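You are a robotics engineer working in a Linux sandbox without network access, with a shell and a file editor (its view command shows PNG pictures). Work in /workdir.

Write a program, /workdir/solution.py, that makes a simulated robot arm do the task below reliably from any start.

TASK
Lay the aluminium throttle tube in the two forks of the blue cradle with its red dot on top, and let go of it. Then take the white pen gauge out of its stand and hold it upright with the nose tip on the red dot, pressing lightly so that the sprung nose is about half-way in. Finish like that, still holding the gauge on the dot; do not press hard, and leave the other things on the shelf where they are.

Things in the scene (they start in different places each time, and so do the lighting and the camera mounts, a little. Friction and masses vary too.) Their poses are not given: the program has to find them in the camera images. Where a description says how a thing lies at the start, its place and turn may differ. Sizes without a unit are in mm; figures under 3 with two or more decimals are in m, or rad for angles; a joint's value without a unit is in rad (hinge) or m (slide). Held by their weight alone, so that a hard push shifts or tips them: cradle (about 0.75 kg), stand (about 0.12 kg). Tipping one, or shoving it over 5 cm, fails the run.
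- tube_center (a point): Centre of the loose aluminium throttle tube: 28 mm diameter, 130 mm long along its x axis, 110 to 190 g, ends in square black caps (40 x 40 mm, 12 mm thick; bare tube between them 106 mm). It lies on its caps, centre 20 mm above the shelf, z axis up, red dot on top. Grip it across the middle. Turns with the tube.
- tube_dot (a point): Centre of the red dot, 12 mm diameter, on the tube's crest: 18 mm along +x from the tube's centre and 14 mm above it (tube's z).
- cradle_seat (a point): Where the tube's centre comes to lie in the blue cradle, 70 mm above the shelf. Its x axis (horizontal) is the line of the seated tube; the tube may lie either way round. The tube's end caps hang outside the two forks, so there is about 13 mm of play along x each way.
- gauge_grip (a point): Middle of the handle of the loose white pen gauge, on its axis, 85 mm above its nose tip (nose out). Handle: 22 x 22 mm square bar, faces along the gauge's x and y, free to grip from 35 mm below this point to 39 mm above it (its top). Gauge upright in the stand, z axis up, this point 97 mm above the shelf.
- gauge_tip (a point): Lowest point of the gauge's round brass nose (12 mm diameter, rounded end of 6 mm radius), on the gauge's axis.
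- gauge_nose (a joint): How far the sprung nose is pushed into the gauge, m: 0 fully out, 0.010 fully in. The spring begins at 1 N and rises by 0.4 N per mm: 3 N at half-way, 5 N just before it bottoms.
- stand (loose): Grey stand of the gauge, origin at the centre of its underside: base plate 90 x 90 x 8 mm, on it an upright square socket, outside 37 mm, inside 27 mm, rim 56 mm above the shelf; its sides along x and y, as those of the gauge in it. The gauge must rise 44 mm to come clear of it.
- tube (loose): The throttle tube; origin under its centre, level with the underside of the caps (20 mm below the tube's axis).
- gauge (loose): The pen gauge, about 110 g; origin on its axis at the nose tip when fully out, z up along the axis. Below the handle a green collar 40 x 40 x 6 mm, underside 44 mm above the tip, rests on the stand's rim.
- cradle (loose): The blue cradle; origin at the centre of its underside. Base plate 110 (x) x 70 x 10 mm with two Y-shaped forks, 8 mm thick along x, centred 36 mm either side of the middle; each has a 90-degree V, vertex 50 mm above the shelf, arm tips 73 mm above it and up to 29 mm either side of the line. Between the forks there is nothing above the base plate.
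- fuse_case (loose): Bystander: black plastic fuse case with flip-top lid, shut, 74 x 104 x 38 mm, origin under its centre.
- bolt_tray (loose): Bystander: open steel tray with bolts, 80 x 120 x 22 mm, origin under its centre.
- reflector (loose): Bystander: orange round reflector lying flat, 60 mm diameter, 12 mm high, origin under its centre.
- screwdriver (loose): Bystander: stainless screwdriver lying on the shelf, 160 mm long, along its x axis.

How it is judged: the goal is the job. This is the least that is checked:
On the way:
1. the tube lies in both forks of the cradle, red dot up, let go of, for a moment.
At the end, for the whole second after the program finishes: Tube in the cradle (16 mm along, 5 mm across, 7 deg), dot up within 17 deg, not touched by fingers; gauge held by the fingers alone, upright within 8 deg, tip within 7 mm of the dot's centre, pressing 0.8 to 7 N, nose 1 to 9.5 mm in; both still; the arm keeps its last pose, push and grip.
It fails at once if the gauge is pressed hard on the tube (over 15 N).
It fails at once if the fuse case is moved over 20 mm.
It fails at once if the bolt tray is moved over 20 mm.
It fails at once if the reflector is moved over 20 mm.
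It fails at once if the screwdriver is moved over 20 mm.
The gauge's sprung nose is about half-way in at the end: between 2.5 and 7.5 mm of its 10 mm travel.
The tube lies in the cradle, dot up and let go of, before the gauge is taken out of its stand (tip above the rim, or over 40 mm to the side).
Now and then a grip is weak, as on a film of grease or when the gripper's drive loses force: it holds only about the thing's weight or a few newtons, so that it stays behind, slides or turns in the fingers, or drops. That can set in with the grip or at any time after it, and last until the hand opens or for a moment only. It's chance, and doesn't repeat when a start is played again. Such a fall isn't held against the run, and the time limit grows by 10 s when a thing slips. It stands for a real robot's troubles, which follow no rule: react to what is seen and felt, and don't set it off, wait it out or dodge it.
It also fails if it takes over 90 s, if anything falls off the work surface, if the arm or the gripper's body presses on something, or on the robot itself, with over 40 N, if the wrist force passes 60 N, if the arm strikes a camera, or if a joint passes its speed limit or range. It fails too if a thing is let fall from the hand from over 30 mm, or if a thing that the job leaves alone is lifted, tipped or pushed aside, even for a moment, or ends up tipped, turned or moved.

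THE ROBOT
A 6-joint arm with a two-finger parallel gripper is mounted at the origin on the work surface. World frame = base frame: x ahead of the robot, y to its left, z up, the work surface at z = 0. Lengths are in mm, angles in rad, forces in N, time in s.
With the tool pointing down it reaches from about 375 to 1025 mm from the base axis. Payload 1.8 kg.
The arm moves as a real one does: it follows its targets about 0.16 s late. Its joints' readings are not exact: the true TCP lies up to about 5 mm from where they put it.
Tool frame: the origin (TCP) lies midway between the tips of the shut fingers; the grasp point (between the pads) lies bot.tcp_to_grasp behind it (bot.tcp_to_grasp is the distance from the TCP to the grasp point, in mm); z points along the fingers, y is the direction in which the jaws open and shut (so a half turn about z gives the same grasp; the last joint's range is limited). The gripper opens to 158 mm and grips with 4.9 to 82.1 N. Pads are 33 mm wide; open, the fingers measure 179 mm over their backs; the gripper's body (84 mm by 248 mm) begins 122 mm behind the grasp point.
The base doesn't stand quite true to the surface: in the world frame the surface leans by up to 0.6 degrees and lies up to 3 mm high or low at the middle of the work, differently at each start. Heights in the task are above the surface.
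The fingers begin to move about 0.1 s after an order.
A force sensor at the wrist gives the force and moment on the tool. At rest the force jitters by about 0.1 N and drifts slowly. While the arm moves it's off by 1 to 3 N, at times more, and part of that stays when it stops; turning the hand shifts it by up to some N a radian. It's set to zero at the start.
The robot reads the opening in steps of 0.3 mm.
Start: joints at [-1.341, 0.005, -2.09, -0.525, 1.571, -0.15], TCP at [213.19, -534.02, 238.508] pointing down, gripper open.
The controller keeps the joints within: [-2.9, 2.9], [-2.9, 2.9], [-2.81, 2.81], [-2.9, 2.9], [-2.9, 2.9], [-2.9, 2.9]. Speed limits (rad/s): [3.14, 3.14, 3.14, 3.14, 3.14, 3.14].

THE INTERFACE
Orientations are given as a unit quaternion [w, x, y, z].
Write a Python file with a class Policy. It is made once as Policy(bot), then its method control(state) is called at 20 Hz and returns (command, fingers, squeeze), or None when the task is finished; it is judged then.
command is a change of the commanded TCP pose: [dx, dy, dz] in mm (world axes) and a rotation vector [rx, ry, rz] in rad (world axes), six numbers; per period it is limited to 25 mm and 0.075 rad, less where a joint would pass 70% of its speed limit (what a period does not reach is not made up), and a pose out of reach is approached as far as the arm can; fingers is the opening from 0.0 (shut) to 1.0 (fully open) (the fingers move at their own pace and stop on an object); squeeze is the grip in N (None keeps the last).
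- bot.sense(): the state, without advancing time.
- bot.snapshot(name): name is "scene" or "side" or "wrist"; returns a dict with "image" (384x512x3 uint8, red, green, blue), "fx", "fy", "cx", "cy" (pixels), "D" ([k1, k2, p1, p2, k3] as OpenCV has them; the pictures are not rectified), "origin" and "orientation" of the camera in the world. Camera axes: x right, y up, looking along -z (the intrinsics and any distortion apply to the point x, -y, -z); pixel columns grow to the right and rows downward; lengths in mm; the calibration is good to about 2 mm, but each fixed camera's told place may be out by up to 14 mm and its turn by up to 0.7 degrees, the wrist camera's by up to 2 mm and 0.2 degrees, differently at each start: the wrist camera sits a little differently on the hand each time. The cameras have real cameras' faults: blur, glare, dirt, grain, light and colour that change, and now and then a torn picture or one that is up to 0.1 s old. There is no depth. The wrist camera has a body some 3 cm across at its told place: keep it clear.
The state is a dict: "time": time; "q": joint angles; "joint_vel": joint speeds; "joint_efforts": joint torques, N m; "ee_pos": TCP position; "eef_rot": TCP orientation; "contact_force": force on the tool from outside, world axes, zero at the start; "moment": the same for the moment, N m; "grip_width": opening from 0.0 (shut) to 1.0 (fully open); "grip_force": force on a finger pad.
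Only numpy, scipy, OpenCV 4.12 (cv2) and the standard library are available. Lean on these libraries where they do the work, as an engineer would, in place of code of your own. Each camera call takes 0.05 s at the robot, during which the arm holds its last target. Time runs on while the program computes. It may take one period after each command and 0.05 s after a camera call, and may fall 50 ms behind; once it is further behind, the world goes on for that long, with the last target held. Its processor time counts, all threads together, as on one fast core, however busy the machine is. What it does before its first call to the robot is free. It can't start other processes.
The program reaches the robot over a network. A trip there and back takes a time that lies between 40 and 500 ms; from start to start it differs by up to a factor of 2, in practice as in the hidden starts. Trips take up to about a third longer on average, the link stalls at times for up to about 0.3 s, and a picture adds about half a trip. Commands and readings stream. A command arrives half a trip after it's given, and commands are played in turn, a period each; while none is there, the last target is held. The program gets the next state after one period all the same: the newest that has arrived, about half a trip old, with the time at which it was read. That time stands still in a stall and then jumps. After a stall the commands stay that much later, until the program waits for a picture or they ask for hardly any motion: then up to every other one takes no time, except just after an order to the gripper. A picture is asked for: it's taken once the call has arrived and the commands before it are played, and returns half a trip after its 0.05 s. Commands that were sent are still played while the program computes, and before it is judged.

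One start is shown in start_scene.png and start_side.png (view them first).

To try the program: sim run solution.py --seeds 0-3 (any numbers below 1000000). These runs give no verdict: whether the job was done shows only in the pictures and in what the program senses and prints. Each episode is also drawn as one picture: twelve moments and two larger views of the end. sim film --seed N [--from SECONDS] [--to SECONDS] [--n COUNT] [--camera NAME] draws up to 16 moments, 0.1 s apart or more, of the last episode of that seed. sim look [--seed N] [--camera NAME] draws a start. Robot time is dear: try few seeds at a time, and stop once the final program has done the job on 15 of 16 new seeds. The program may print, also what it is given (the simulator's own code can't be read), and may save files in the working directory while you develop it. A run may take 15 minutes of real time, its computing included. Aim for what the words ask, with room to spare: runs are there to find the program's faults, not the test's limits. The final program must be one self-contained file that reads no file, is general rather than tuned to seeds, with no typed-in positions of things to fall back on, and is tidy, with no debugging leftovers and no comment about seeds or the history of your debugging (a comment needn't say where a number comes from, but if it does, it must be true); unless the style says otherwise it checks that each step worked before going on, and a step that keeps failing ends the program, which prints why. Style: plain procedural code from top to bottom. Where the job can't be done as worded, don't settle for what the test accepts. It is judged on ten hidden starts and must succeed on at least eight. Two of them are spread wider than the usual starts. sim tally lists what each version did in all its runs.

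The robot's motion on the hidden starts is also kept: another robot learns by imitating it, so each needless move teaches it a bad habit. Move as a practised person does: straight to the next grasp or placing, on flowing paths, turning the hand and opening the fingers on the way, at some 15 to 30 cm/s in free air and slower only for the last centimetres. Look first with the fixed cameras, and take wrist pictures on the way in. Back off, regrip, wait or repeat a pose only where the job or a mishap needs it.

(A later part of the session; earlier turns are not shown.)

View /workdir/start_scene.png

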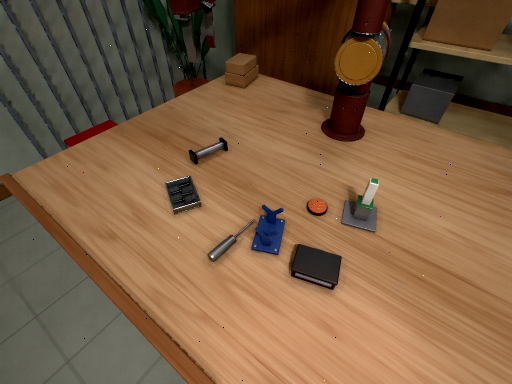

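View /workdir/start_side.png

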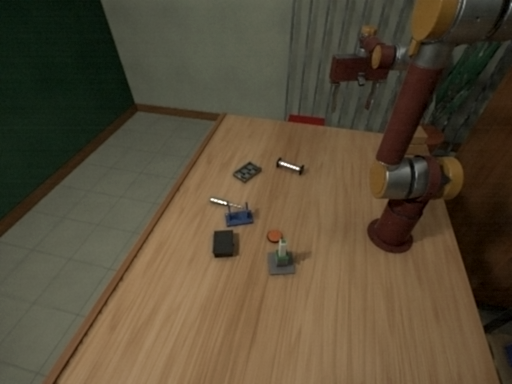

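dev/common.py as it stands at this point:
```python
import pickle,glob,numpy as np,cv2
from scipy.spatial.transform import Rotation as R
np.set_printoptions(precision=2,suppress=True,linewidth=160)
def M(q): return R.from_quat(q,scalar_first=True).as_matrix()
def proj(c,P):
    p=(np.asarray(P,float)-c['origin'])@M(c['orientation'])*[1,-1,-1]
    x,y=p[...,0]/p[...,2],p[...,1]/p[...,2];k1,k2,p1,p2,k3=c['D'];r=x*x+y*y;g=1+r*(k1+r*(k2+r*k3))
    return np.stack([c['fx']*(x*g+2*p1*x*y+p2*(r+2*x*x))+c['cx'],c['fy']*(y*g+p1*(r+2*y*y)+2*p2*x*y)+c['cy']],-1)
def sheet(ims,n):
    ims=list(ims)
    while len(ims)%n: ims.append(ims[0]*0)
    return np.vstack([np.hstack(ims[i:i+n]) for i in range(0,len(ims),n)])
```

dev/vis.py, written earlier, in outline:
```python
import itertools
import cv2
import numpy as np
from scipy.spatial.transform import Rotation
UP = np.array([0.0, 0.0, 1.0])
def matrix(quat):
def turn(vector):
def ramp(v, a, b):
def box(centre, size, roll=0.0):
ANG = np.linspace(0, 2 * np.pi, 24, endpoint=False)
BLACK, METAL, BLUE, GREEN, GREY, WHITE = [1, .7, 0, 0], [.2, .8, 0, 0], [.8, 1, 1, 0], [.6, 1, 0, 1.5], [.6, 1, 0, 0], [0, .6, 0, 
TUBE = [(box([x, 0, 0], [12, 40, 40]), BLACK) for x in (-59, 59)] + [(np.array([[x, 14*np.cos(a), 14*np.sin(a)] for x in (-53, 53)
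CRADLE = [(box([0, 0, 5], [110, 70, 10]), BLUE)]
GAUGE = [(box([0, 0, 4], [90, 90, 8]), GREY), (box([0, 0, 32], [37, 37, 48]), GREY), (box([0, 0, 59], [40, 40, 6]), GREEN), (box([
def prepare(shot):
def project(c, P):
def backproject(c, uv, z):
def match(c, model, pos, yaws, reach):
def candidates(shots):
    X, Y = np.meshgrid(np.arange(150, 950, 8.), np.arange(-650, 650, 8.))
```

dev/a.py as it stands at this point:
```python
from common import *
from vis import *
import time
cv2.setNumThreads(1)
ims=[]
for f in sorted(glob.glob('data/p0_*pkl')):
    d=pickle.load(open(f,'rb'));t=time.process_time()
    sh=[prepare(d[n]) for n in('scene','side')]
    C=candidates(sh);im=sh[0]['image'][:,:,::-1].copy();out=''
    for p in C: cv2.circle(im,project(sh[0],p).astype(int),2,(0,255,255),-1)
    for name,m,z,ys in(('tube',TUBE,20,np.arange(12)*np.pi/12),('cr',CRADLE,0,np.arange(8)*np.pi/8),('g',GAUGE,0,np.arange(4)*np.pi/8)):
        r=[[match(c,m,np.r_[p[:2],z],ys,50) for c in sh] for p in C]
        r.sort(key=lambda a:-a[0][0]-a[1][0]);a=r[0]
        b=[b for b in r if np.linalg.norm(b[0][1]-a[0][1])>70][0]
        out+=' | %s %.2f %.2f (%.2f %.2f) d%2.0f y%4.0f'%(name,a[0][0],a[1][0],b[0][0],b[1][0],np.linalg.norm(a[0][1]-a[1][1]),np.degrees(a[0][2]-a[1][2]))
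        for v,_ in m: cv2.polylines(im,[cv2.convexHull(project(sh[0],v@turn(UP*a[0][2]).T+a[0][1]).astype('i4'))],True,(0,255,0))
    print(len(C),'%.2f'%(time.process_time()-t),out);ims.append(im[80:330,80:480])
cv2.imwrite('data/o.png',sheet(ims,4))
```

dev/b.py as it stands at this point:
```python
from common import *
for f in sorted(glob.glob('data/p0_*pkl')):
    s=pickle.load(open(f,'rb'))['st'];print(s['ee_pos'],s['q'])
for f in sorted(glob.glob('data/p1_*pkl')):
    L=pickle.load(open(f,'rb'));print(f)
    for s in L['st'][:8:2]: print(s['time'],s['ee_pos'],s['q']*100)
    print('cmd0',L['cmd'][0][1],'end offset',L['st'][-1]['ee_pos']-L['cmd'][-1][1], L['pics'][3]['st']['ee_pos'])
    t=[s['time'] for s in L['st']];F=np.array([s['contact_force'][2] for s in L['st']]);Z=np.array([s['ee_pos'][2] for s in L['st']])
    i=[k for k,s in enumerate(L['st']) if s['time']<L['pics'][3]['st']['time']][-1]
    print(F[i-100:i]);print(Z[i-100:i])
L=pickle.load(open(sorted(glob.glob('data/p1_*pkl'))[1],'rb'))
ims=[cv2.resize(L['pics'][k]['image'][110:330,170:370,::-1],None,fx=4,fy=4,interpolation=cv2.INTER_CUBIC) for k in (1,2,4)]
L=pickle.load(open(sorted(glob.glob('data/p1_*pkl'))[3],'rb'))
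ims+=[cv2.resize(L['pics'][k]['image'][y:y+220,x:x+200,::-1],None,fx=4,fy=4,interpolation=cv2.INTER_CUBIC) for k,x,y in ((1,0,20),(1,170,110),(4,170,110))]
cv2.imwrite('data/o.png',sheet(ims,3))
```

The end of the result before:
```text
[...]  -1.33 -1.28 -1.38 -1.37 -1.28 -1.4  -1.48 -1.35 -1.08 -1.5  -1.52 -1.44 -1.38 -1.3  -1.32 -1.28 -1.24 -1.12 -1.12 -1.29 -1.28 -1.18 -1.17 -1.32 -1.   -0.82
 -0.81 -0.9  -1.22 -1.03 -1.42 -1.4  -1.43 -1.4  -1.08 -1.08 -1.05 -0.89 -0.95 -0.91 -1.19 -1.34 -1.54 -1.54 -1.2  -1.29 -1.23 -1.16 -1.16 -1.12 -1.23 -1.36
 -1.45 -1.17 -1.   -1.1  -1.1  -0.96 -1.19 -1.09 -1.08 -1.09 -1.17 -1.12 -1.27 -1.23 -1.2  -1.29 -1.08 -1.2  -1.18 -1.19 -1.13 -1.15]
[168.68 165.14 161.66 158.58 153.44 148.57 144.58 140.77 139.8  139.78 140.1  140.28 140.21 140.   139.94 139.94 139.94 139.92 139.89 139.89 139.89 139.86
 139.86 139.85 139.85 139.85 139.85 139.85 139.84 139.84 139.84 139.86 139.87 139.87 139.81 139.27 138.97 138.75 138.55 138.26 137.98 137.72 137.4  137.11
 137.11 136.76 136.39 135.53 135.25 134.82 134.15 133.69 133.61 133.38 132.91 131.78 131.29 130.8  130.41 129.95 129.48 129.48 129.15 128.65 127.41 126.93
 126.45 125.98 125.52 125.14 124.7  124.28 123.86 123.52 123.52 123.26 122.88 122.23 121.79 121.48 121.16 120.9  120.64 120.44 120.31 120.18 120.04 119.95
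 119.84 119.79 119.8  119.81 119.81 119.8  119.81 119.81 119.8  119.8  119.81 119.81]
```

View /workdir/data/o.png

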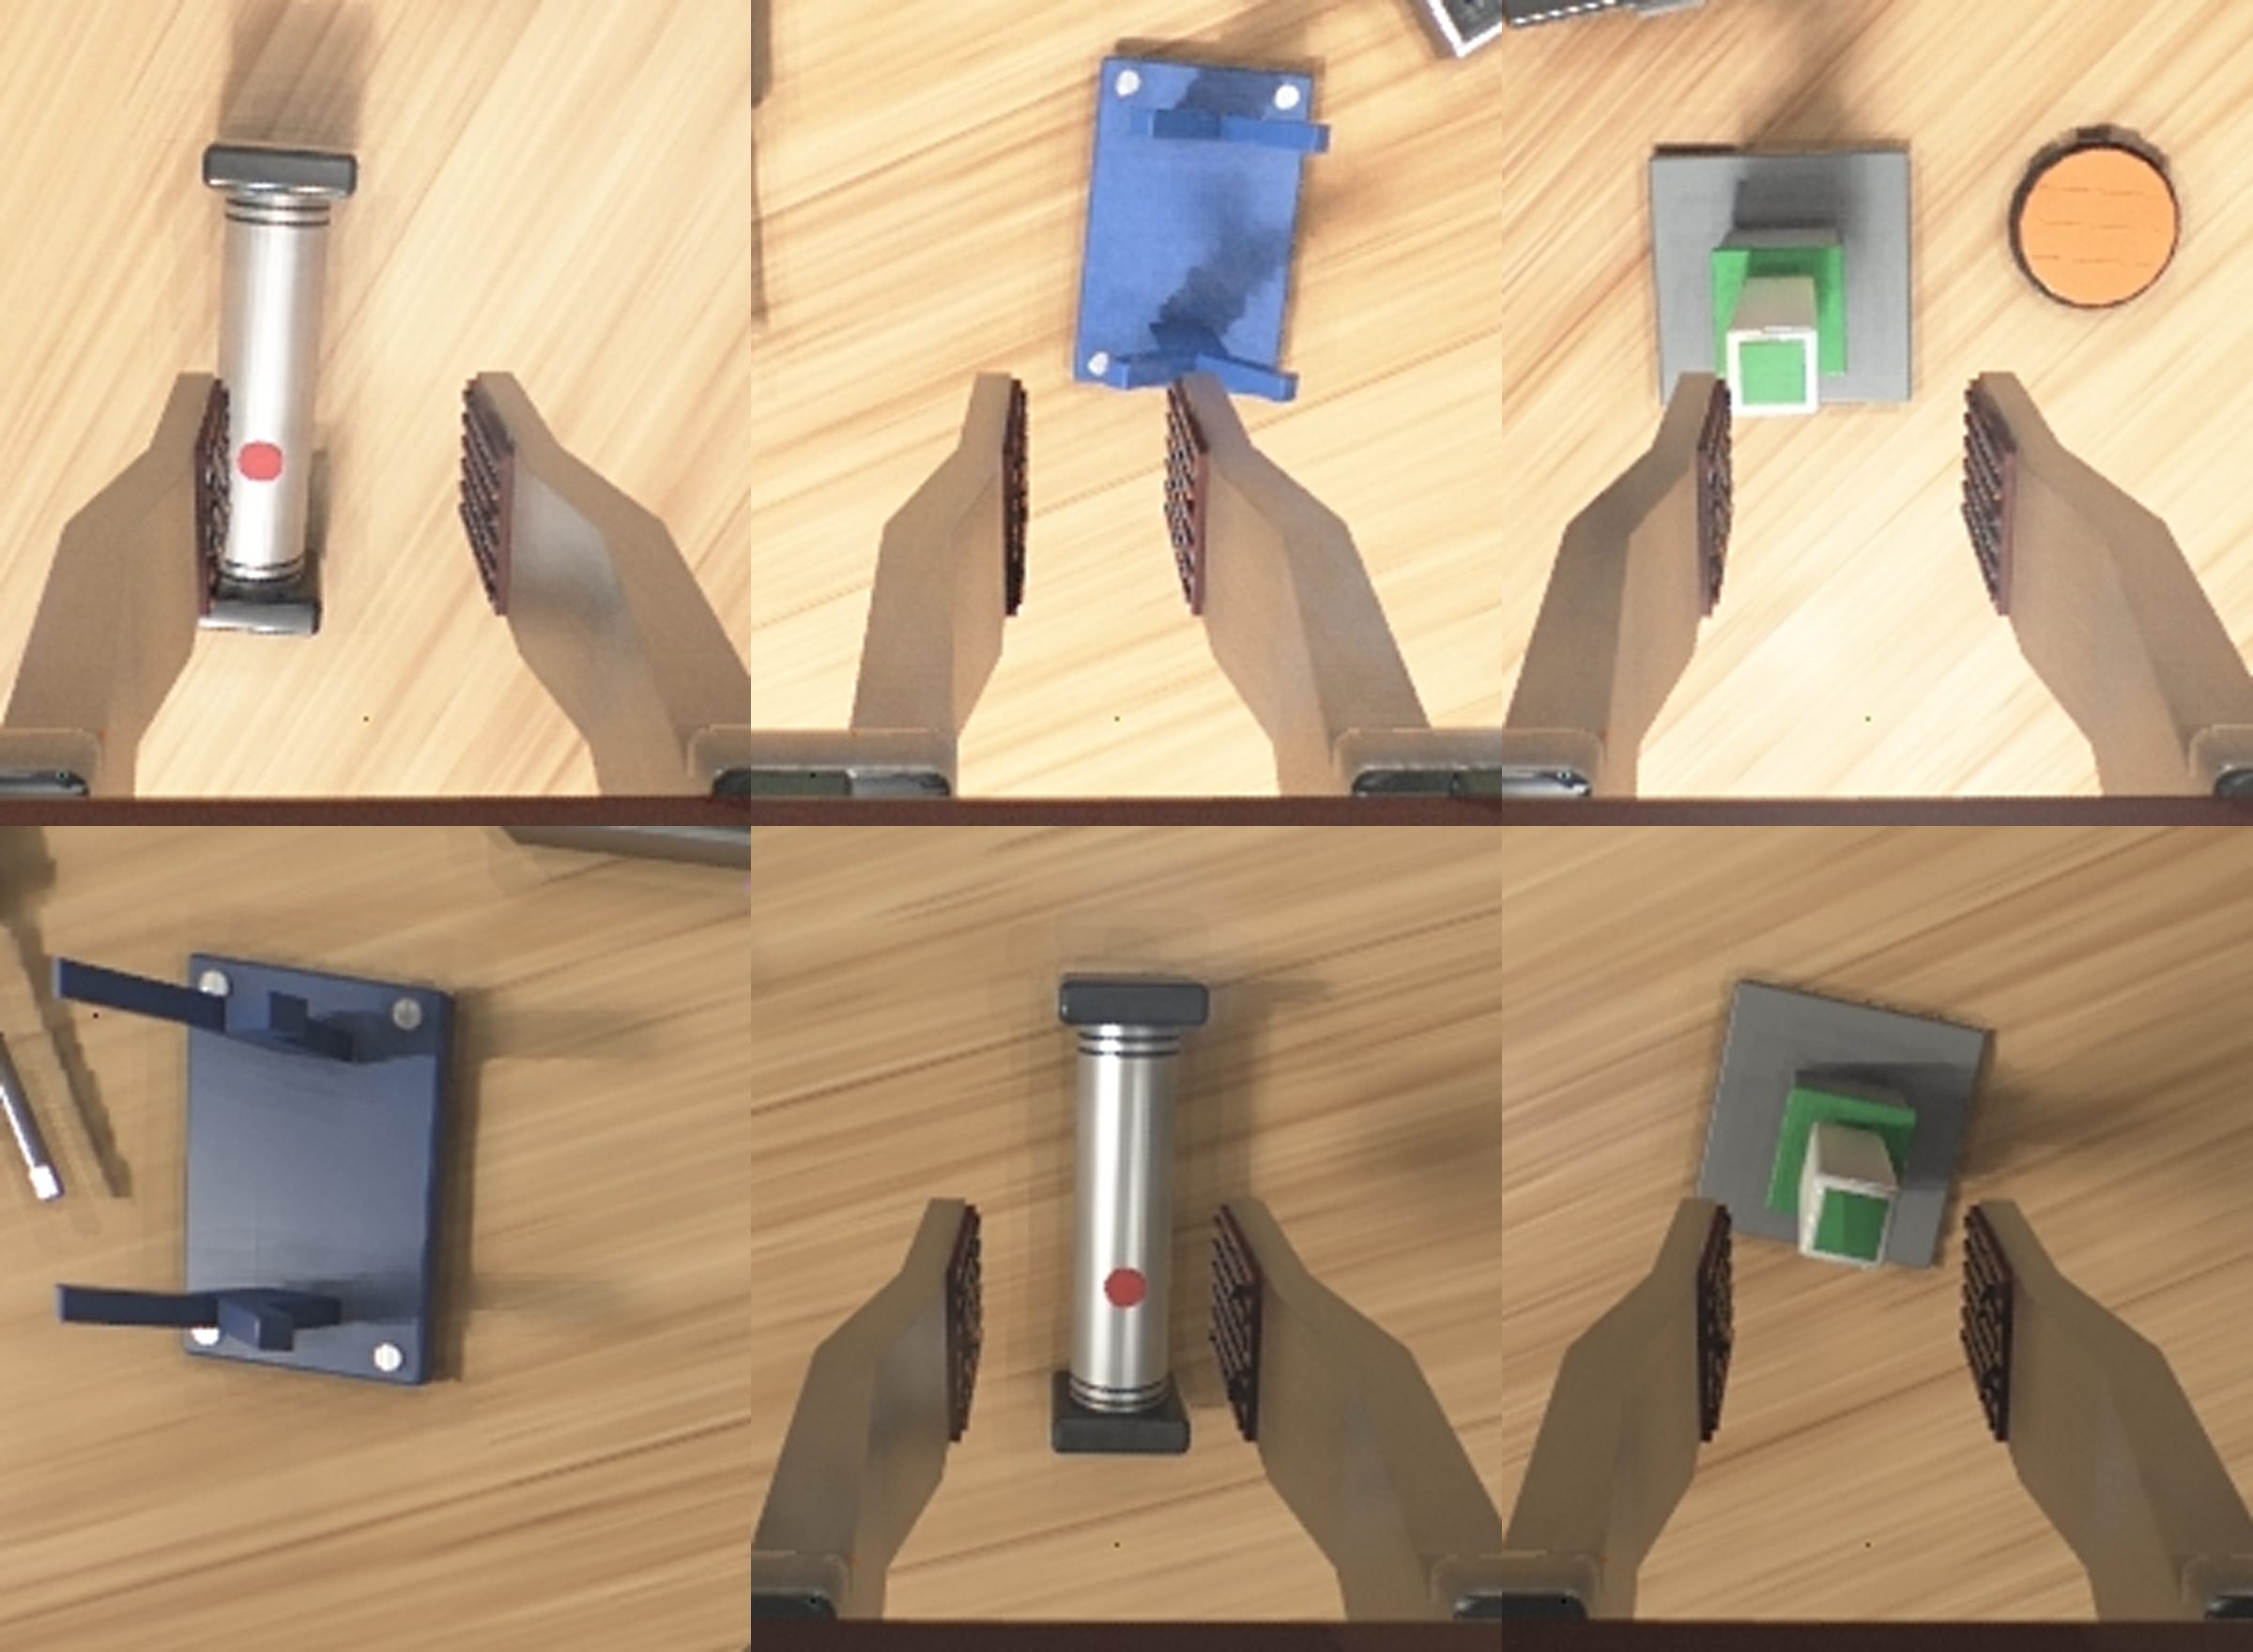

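```bash
cd /workdir; cat > dev/vis.py <<'E'
"""Lay the throttle tube in its cradle, then hold the pen gauge on the tube's red dot.

The fixed cameras give rough places. On the way in to each grasp or placing, a wrist picture
is fitted with the thing's shape. Contacts are made by feel. Units: mm, rad, N, s.
"""
import itertools
from collections import namedtuple
from types import SimpleNamespace

import cv2
import numpy as np
from scipy.ndimage import gaussian_filter1d, uniform_filter1d
from scipy.spatial.transform import Rotation

cv2.setNumThreads(1)

X, Y, Z = np.eye(3)
Pose = namedtuple("Pose", "p R")


# ---------------------------------------------------------------- geometry

def matrix(quat):
    return Rotation.from_quat(quat, scalar_first=True).as_matrix()


def turn(vector):
    return Rotation.from_rotvec(vector).as_matrix()


def rotvec(R):
    return Rotation.from_matrix(R).as_rotvec()


def compose(a, b):
    return Pose(a.p + a.R @ b.p, a.R @ b.R)


def inverse(a):
    return Pose(-a.R.T @ a.p, a.R.T)


def shifted(a, offset):
    return Pose(a.p + offset, a.R)


def heading(R):
    return np.arctan2(R[1, 0], R[0, 0])


def wrap(angle, period=2 * np.pi):
    return (angle + period / 2) % period - period / 2


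def ramp(value, low, high):
    return np.clip((value - low) / (high - low), 0, 1)


def box(centre, size, roll=0.0):
    corners = np.array(list(itertools.product((-0.5, 0.5), repeat=3))) * size
    return corners @ turn(roll * X).T + centre


# ---------------------------------------------------------------- shapes
# A shape is a list of convex parts: (corners, expected cues). The cues say how a pixel
# differs from the wooden shelf: darker, cooler, blue, green.

BLACK, METAL, GREY = (1, .7, 0, 0), (.2, .8, 0, 0), (.6, 1, 0, 0)
WHITE, BLUE, GREEN = (0, .6, 0, 0), (.8, 1, 1, 0), (.6, 1, 0, 1.5)

TUBE_RADIUS, TUBE_HEIGHT, SEAT_HEIGHT, DOT_ALONG = 14, 20, 70, 18
TIP_HEIGHT, GAUGE_TOP = 12, 136

# Origins: the tube's centre, the cradle's seat, the gauge's tip.
TUBE = [(box([x, 0, 0], [12, 40, 40]), BLACK) for x in (-59, 59)]
TUBE += [(np.array([[x, TUBE_RADIUS * np.cos(a), TUBE_RADIUS * np.sin(a)]
                    for x in (-53, 53) for a in np.arange(24) * np.pi / 12]), METAL)]
CRADLE = [(box([0, 0, -65], [110, 70, 10]), BLUE)]
CRADLE += [(box([x, 0, -42], [8, 16, 36]), BLUE) for x in (-36, 36)]
CRADLE += [(box([x, s * 11.6, -13.9], [8, 40.5, 8], s * np.pi / 4), BLUE)
           for x in (-36, 36) for s in (-1, 1)]
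GAUGE = [(box([0, 0, 47], [40, 40, 6]), GREEN), (box([0, 0, 87], [22, 22, 74]), WHITE),
         (box([0, 0, 124], [16, 16, 0.5]), GREEN)]
GAUGE_IN_STAND = [(box([0, 0, -8], [90, 90, 8]), GREY), (box([0, 0, 20], [37, 37, 48]), GREY)] + GAUGE


def hand_parts(opening):
    """Convex parts, in the tool frame, that cover the hand in the wrist camera's view."""
    sections = [(2, 18, 9), (-26, 19, 10), (-55, 20, 27), (-135, 22, 36)]  # z, half width, thickness
    parts = [box([0, 0, -150], [50, 260, 50])]
    for side, pair in itertools.product((-1, 1), zip(sections, sections[1:])):
        parts.append(np.array([[x, side * (opening / 2 + y), z] for z, half, thick in pair
                               for x in (-half, half) for y in (-0.5, thick)]))
    return parts


# ---------------------------------------------------------------- vision

def project(shot, points):
    p = (points - shot.origin) @ shot.R * [1, -1, -1]
    x, y = p[..., 0] / p[..., 2], p[..., 1] / p[..., 2]
    k1, k2, p1, p2, k3 = shot.D
    r = x * x + y * y
    gain = 1 + r * (k1 + r * (k2 + r * k3))
    u = x * gain + 2 * p1 * x * y + p2 * (r + 2 * x * x)
    v = y * gain + 2 * p2 * x * y + p1 * (r + 2 * y * y)
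    return np.stack([u, v], -1) * shot.K.diagonal()[:2] + shot.K[:2, 2]


def backproject(shot, pixel, height):
    x, y = cv2.undistortPoints(np.array([[pixel]], float), shot.K, shot.D).ravel()
    ray = shot.R @ [x, -y, -1]
    return shot.origin + ray * (height - shot.origin[2]) / ray[2]


def sample(image, pixels, border=0):
    return cv2.remap(image, pixels.astype(np.float32), None, cv2.INTER_LINEAR, borderValue=border)


def fill(image, pixels, value):
    cv2.fillConvexPoly(image, cv2.convexHull(np.round(pixels * 16).astype(np.int32)), value, shift=4)


def placed(shot, shape, pose):
    """The shape's parts in the world, the farthest from the camera first."""
    parts = [(corners @ pose.R.T + pose.p, cues) for corners, cues in shape]
    return sorted(parts, key=lambda part: -np.linalg.norm(part[0].mean(0) - shot.origin))


def masked(shot, parts):
    """The picture with whatever these world parts cover left out."""
    hidden = shot.hidden.copy()
    for corners in parts:
        fill(hidden, project(shot, corners), 1)
    return SimpleNamespace(**{**vars(shot), "hidden": hidden})


def develop(raw, window, covered=()):
    """Turn a snapshot into cue images. The shelf's local colour is a median over `window` pixels."""
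    image = cv2.medianBlur(raw["image"], 3)
    shot = SimpleNamespace(
        origin=np.array(raw["origin"]), R=matrix(raw["orientation"]), D=np.array(raw["D"]),
        K=np.array([[raw["fx"], 0, raw["cx"]], [0, raw["fy"], raw["cy"]], [0, 0, 1]]),
        rgb=cv2.GaussianBlur(raw["image"].astype(np.float32), None, 0.6),
        hidden=np.zeros(image.shape[:2], np.float32))
    shot = masked(shot, covered)
    small, free = image[2::4, 2::4].copy(), shot.hidden[2::4, 2::4] == 0
    r, g, b = cv2.split(small)
    woody = free & (r > g) & (g > b) & (r < 250) & (r > 0.6 * np.median(r[free]))
    wood = np.median(small[woody if woody.any() else free], axis=0).astype(np.float32)
    small[~free] = wood
    shelf = cv2.resize(cv2.medianBlur(small, window // 4 | 1), image.shape[1::-1])
    logs = np.log(image + np.float32(12))
    r, g, b = cv2.split(logs - np.log(shelf + np.float32(12)))
    dark, cool = ramp(-r, 0.25, 1.2), ramp(b - r, 0.08, 0.35)
    r, g, b = cv2.split(logs - np.log(wood + 12))
    blue, green = ramp(b - g, 0.45, 0.8), 1.5 * ramp(g - (r + b) / 2, 0.08, 0.35)
    shot.cues = cv2.merge([dark, cool, blue, green])
    shot.red = ramp(r - g, 0.12, 0.35)
    return shot


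def in_view(shot, point):
    x, y, z = (point - shot.origin) @ shot.R
    return max(abs(x) / shot.K[0, 2], abs(y) / shot.K[1, 2]) * shot.K[0, 0] < -z


def match(shot, shape, guesses, reach):
    """Slide a drawing of each guessed pose up to `reach` sideways; return the best (score, pose)."""
    best = (0.0, guesses[0])
    cues = shot.cues * (1 - shot.hidden[..., None]) if shot.hidden.any() else shot.cues
    for guess in guesses:
        if not in_view(shot, guess.p):
            continue
        scale = shot.K[0, 0] / np.linalg.norm(guess.p - shot.origin)
        parts = [(project(shot, corners), value) for corners, value in placed(shot, shape, guess)]
        pixels = np.vstack([part[0] for part in parts])
        low = np.floor(pixels.min(0) - 12 * scale)
        size = (np.ceil(pixels.max(0) + 12 * scale) - low).astype(int)
        drawing = np.zeros((size[1], size[0], 4), np.float32)
        for corners, value in parts:
            fill(drawing, corners - low, value)
        pad = int(reach * scale)
        window = cv2.warpAffine(cues, np.c_[np.eye(2), pad - low], size + 2 * pad, flags=cv2.INTER_NEAREST)
        scores = cv2.matchTemplate(window, cv2.blur(drawing, (3, 3)), cv2.TM_CCOEFF_NORMED)
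        _, score, _, at = cv2.minMaxLoc(scores)
        if score > best[0]:
            best = (score, Pose(backproject(shot, project(shot, guess.p) + at - pad, guess.p[2]), guess.R))
    return best


def outline(shot, shape, pose):
    """Visible outline points in the shape's frame, their outward image normals and cue steps."""
    parts = placed(shot, shape, pose)
    labels = np.zeros(shot.hidden.shape, np.float32)
    points, normals, owners = [], [], []
    for label, (corners, _) in enumerate(parts, 1):
        pixels = project(shot, corners)
        fill(labels, pixels, label)
        hull = cv2.convexHull(pixels.astype(np.float32), returnPoints=False).ravel()
        for a, b in zip(hull, np.roll(hull, -1)):
            du, dv = pixels[b] - pixels[a]
            length = np.hypot(du, dv)
            for t in np.arange(2, length - 1.5, 2) / length:
                points.append(corners[a] + t * (corners[b] - corners[a]))
                normals.append([dv / length, -du / length])
                owners.append(label)
    points, normals, owners = np.array(points), np.array(normals), np.array(owners)
    probes = project(shot, points)[:, None] + normals[:, None] * np.array([[-2], [2]])
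    inside, outside = cv2.remap(labels, probes.astype(np.float32), None, cv2.INTER_NEAREST).astype(int).T
    values = np.array([(0, 0, 0, 0)] + [value for _, value in parts])
    steps = values[outside] - values[inside]
    keep = (inside == owners) & (outside < owners) & steps.any(1)
    keep &= sample(shot.hidden, probes, border=1).max(1) == 0
    return (points[keep] - pose.p) @ pose.R, normals[keep], steps[keep]


def refine(shot, shape, start, doubt):
    """Fit the shape's outline to the picture's edges; return (share of outline found, pose).

    `doubt` is how far off `start` may be: three shifts and three turns in the shape's frame.
    """
    def pose_at(x):
        return compose(start, Pose(x[:3] * doubt[:3], turn(x[3:] * doubt[3:])))

    def pixels_at(x):
        pose = pose_at(x)
        return project(shot, points @ pose.R.T + pose.p)

    x = np.zeros(6)
    offsets = np.arange(-8, 8.1, 0.25)
    for spread in (4, 3, 2, 1.5, 1.5):
        points, normals, steps = outline(shot, shape, pose_at(x))
        if len(points) < 25:
            return 0.0, start
        pixels = pixels_at(x)
        lines = pixels[:, None] + normals[:, None] * offsets[:, None]
        cue_edge = gaussian_filter1d(np.einsum("ntc,nc->nt", sample(shot.cues, lines), steps), 4, order=1)
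        rgb_edge = np.linalg.norm(gaussian_filter1d(sample(shot.rgb, lines), 2, axis=1, order=1), axis=2)
        strength = np.maximum(cue_edge, 0) * rgb_edge
        peak = np.argmax(strength * np.exp(-0.5 * (offsets / spread) ** 2), axis=1)
        near = strength * (np.abs(offsets - offsets[peak, None]) <= 1)
        gaps = near @ offsets / (near.sum(1) + 1e-9)
        rows = np.arange(len(points))
        found = cue_edge[rows, peak] > 0.004 * np.linalg.norm(steps, axis=1)
        slopes = np.stack([((pixels_at(x + 0.01 * e) - pixels) * normals).sum(1) / 0.01 for e in np.eye(6)], 1)
        step = np.zeros(6)
        for _ in range(5):
            weights = 0.5 * found / (1 + ((gaps - slopes @ step) / (spread / 2)) ** 2) ** 2
            step = np.linalg.solve(slopes.T * weights @ slopes + np.eye(6), slopes.T * weights @ gaps - x)
        x = x + step
    return np.mean(found & (np.abs(gaps - slopes @ step) < 1.2)), pose_at(x)


def find_dot(shot, tube):
    """The tube's pose with +x and +z towards its red dot, or None if the dot isn't seen."""
    along, angle = np.meshgrid(np.arange(-30, 30.1, 0.5), np.arange(-np.pi, np.pi, 0.5 / TUBE_RADIUS))
    normals = np.dstack([0 * angle, -np.sin(angle), np.cos(angle)]) @ tube.R.T
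    points = tube.p + along[..., None] * tube.R[:, 0] + TUBE_RADIUS * normals
    sight = shot.origin - tube.p
    pixels = project(shot, points)
    red = sample(shot.red * (1 - shot.hidden), pixels) * (normals @ sight > 0.2 * np.linalg.norm(sight))
    red *= np.abs(np.abs(along) - DOT_ALONG) < 11
    count, labels, stats, _ = cv2.connectedComponentsWithStats((red > 0.5 * max(red.max(), 0.6)).astype(np.uint8))
    if count < 2 or stats[1:, cv2.CC_STAT_AREA].max() < 100:
        return None
    dot = labels == 1 + np.argmax(stats[1:, cv2.CC_STAT_AREA])
    R = tube.R @ turn(angle[dot].mean() * X)
    return Pose(tube.p, R if along[dot].mean() > 0 else R @ turn(np.pi * Z))


def blobs(shots):
    """Places within the arm's reach where the pictures show something on the shelf."""
    x, y = np.meshgrid(np.arange(0, 1000, 8.0), np.arange(-800, 800, 8.0))
    points = np.dstack([x, y, np.full_like(x, 15)])
    total = sum(sample(shot.cues.max(2), project(shot, points)) for shot in shots)
    total = cv2.GaussianBlur(total * (np.abs(np.hypot(x, y) - 650) < 350), None, 3.5)
    peaks = (total == cv2.dilate(total, np.ones((9, 9)))) & (total > 0.1)
    return points[peaks]


def upright(point, height, yaws):
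    return [Pose(np.r_[point[:2], height], turn(yaw * Z)) for yaw in yaws]


def search(shots, places, shape, height, symmetry):
    """The best (score, pose) of a shape standing near one of the places, over all pictures."""
    best = (0.0, None)
    for place in places:
        guesses = upright(place, height, np.arange(0, symmetry - 0.01, np.pi / 12))
        fits = [match(shot, shape, guesses, 50) for shot in shots]
        score = np.mean([fit[0] for fit in fits])
        if score > best[0]:
            best = (score, max(fits, key=lambda fit: fit[0])[1])
    return best
E
cat > dev/a.py <<'E'
from common import *
from vis import *
import time
ims=[]
for f in sorted(glob.glob('data/p0_*pkl')):
    d=pickle.load(open(f,'rb'));t=time.process_time()
    sh=[develop(d[n],84) for n in('scene','side')]
    C=blobs(sh);im=d['scene']['image'][:,:,::-1].copy();out='';n=len(C)
    for p in C: cv2.circle(im,project(sh[0],p).astype(int),2,(0,255,255),-1)
    for name,m,z,ys in(('cr',CRADLE,70,np.pi),('g',GAUGE_IN_STAND,12,np.pi/2),('tube',TUBE,20,np.pi)):
        s,P=search(sh,C,m,z,ys)
        C=[c for c in C if np.linalg.norm(c[:2]-P.p[:2])>70]
        t0=time.process_time();s2,_=search(sh,C,m,z,ys);t+=time.process_time()-t0
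        out+=' | %s %.2f (%.2f)'%(name,s,s2)
        for v,_ in placed(sh[0],m,P): cv2.polylines(im,[cv2.convexHull(project(sh[0],v).astype('i4'))],True,(0,255,0))
    print(n,'%.2f'%(time.process_time()-t),out);ims.append(im[50:330,80:480])
cv2.imwrite('data/o.png',sheet(ims,4))
E
cat > dev/b.py <<'E'
from common import *
from vis import *
import time
ims=[]
def draw(im,shot,m,P,o,k=3):
    pts,_,_=outline(shot,m,P)
    for u in project(shot,pts@P.R.T+P.p): cv2.circle(im,np.round((u-o+.5)*k-.5).astype(int),1,(255,0,255),-1)
for f in sorted(glob.glob('data/p1_*pkl')):
    L=pickle.load(open(f,'rb'));print(f)
    for i,raw in enumerate(L['pics']):
        t=time.process_time();st=raw['st'];T=Pose(st['ee_pos'],M(st['eef_rot']))
        shot=develop(raw,240,[c@T.R.T+T.p for c in hand_parts(st['grip_width']*158)])
        m,z={'tube':(TUBE,20),'cr':(CRADLE,70),'g':(GAUGE_IN_STAND,12)}[raw['tag']]
        p,y=L['found'][raw['tag']]
        s,P0=match(shot,m,upright(p,z,y+np.radians(np.arange(-18,19,6))),45)
        q,P=refine(shot,m,P0,np.array([5,5,4,.005,.005,.1]))
        D=find_dot(shot,P) if m is TUBE else None
        print(raw['tag'],'%.2f %.2f'%(s,q),P0.p,P.p,'%.1f'%np.degrees(heading(P.R)),D and D.R[:,2],'%.2fs'%(time.process_time()-t))
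        if i:
            o=np.array([185,120]);im=raw['image'][:,:,::-1].copy();im[shot.hidden>0]=im[shot.hidden>0]*.7+[0,40,0]
            im=cv2.resize(im[120:310,185:355],None,fx=3,fy=3,interpolation=cv2.INTER_CUBIC);draw(im,shot,m,P,o);ims.append(im)
cv2.imwrite('data/o2.png',sheet(ims,4))
E
python3 dev/a.py; python3 dev/b.py
```

View /workdir/data/o.png

View /workdir/data/o2.png

```text
12 2.65  | cr 0.81 (0.61) | g 0.79 (0.66) | tube 0.66 (0.48)
16 2.49  | cr 0.84 (0.57) | g 0.78 (0.58) | tube 0.60 (0.47)
13 2.40  | cr 0.78 (0.63) | g 0.81 (0.68) | tube 0.74 (0.45)
9 1.76  | cr 0.81 (0.60) | g 0.82 (0.58) | tube 0.67 (0.44)
14 2.73  | cr 0.78 (0.62) | g 0.72 (0.63) | tube 0.67 (0.46)
14 2.74  | cr 0.81 (0.63) | g 0.77 (0.58) | tube 0.62 (0.45)
17 2.94  | cr 0.76 (0.64) | g 0.75 (0.69) | tube 0.60 (0.45)
9 2.09  | cr 0.85 (0.64) | g 0.88 (0.67) | tube 0.74 (0.45)
17 3.43  | cr 0.79 (0.63) | g 0.63 (0.63) | tube 0.80 (0.44)
13 2.61  | cr 0.82 (0.64) | g 0.80 (0.67) | tube 0.65 (0.45)
12 2.59  | cr 0.81 (0.65) | g 0.82 (0.69) | tube 0.67 (0.45)
19 3.97  | cr 0.79 (0.62) | g 0.76 (0.68) | tube 0.69 (0.43)
13 2.77  | cr 0.69 (0.65) | g 0.81 (0.67) | tube 0.72 (0.49)
15 2.81  | cr 0.86 (0.64) | g 0.85 (0.67) | tube 0.73 (0.42)
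14 2.60  | cr 0.78 (0.57) | g 0.78 (0.61) | tube 0.65 (0.42)
12 2.02  | cr 0.77 (0.59) | g 0.75 (0.63) | tube 0.68 (0.47)
data/p1_3027.pkl
tube 0.67 0.79 [ 555.98 -302.46   20.  ] [ 554.35 -302.74   19.37] 68.1 [ 0.05 -0.02  1.  ] 0.14s
tube 0.60 0.74 [ 556.37 -303.18   20.  ] [ 554.48 -303.     18.22] 68.2 [ 0.04 -0.02  1.  ] 0.17s
cr 0.55 0.86 [612.7   56.66  70.  ] [609.89  49.43  68.3 ] 25.5 None 0.16s
cr 0.65 0.49 [623.75  53.4   70.  ] [622.75  55.45  68.39] 26.4 None 0.18s
g 0.83 0.98 [509.08 199.44  12.  ] [509.87 199.53   6.46] 6.9 None 0.17s
data/p1_3028.pkl
tube 0.59 0.84 [ 437.75 -238.34   20.  ] [ 437.52 -239.4    17.92] 115.3 [-0.04 -0.02  1.  ] 0.16s
tube 0.55 0.83 [ 438.37 -236.71   20.  ] [ 437.43 -239.3    18.09] 115.4 [-0.04 -0.02  1.  ] 0.16s
cr 0.84 1.00 [628.9  -89.59  70.  ] [629.56 -87.74  68.48] 152.6 None 0.17s
cr 0.69 1.00 [632.8 -91.6  70. ] [628.98 -87.27  69.52] 152.4 None 0.19s
g 0.79 0.98 [513.73 283.3   12.  ] [511.07 283.53   7.95] 46.8 None 0.16s
data/p1_3029.pkl
tube 0.61 0.91 [ 417.7  -241.73   20.  ] [ 416.62 -239.39   14.33] 4.9 [ 0.   -0.02  1.  ] 0.18s
tube 0.55 0.92 [ 417.4  -242.36   20.  ] [ 416.52 -239.36   14.28] 5.1 [ 0.   -0.02  1.  ] 0.17s
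cr 0.68 1.00 [541.13  49.05  70.  ] [536.5   50.32  67.69] 5.1 None 0.18s
cr 0.66 1.00 [544.72  46.32  70.  ] [536.45  50.3   67.33] 5.2 None 0.19s
g 0.88 0.96 [493.54 372.37  12.  ] [495.54 373.04   8.91] 77.1 None 0.17s
data/p1_3031.pkl
tube 0.67 0.81 [ 433.98 -180.93   20.  ] [ 431.78 -181.93   15.47] 164.0 [-0.   -0.01  1.  ] 0.16s
tube 0.63 0.98 [ 434.37 -181.13   20.  ] [ 434.22 -182.93   13.73] 164.3 [0.01 0.02 1.  ] 0.13s
cr 0.80 1.00 [585.96 -18.87  70.  ] [584.36 -20.99  66.44] 156.8 None 0.12s
cr 0.63 0.96 [593.74 -17.9   70.  ] [585.95 -20.94  67.65] 156.8 None 0.13s
g 0.88 0.94 [433.09 308.76  12.  ] [433.6  310.98   8.77] 56.0 None 0.11s
```

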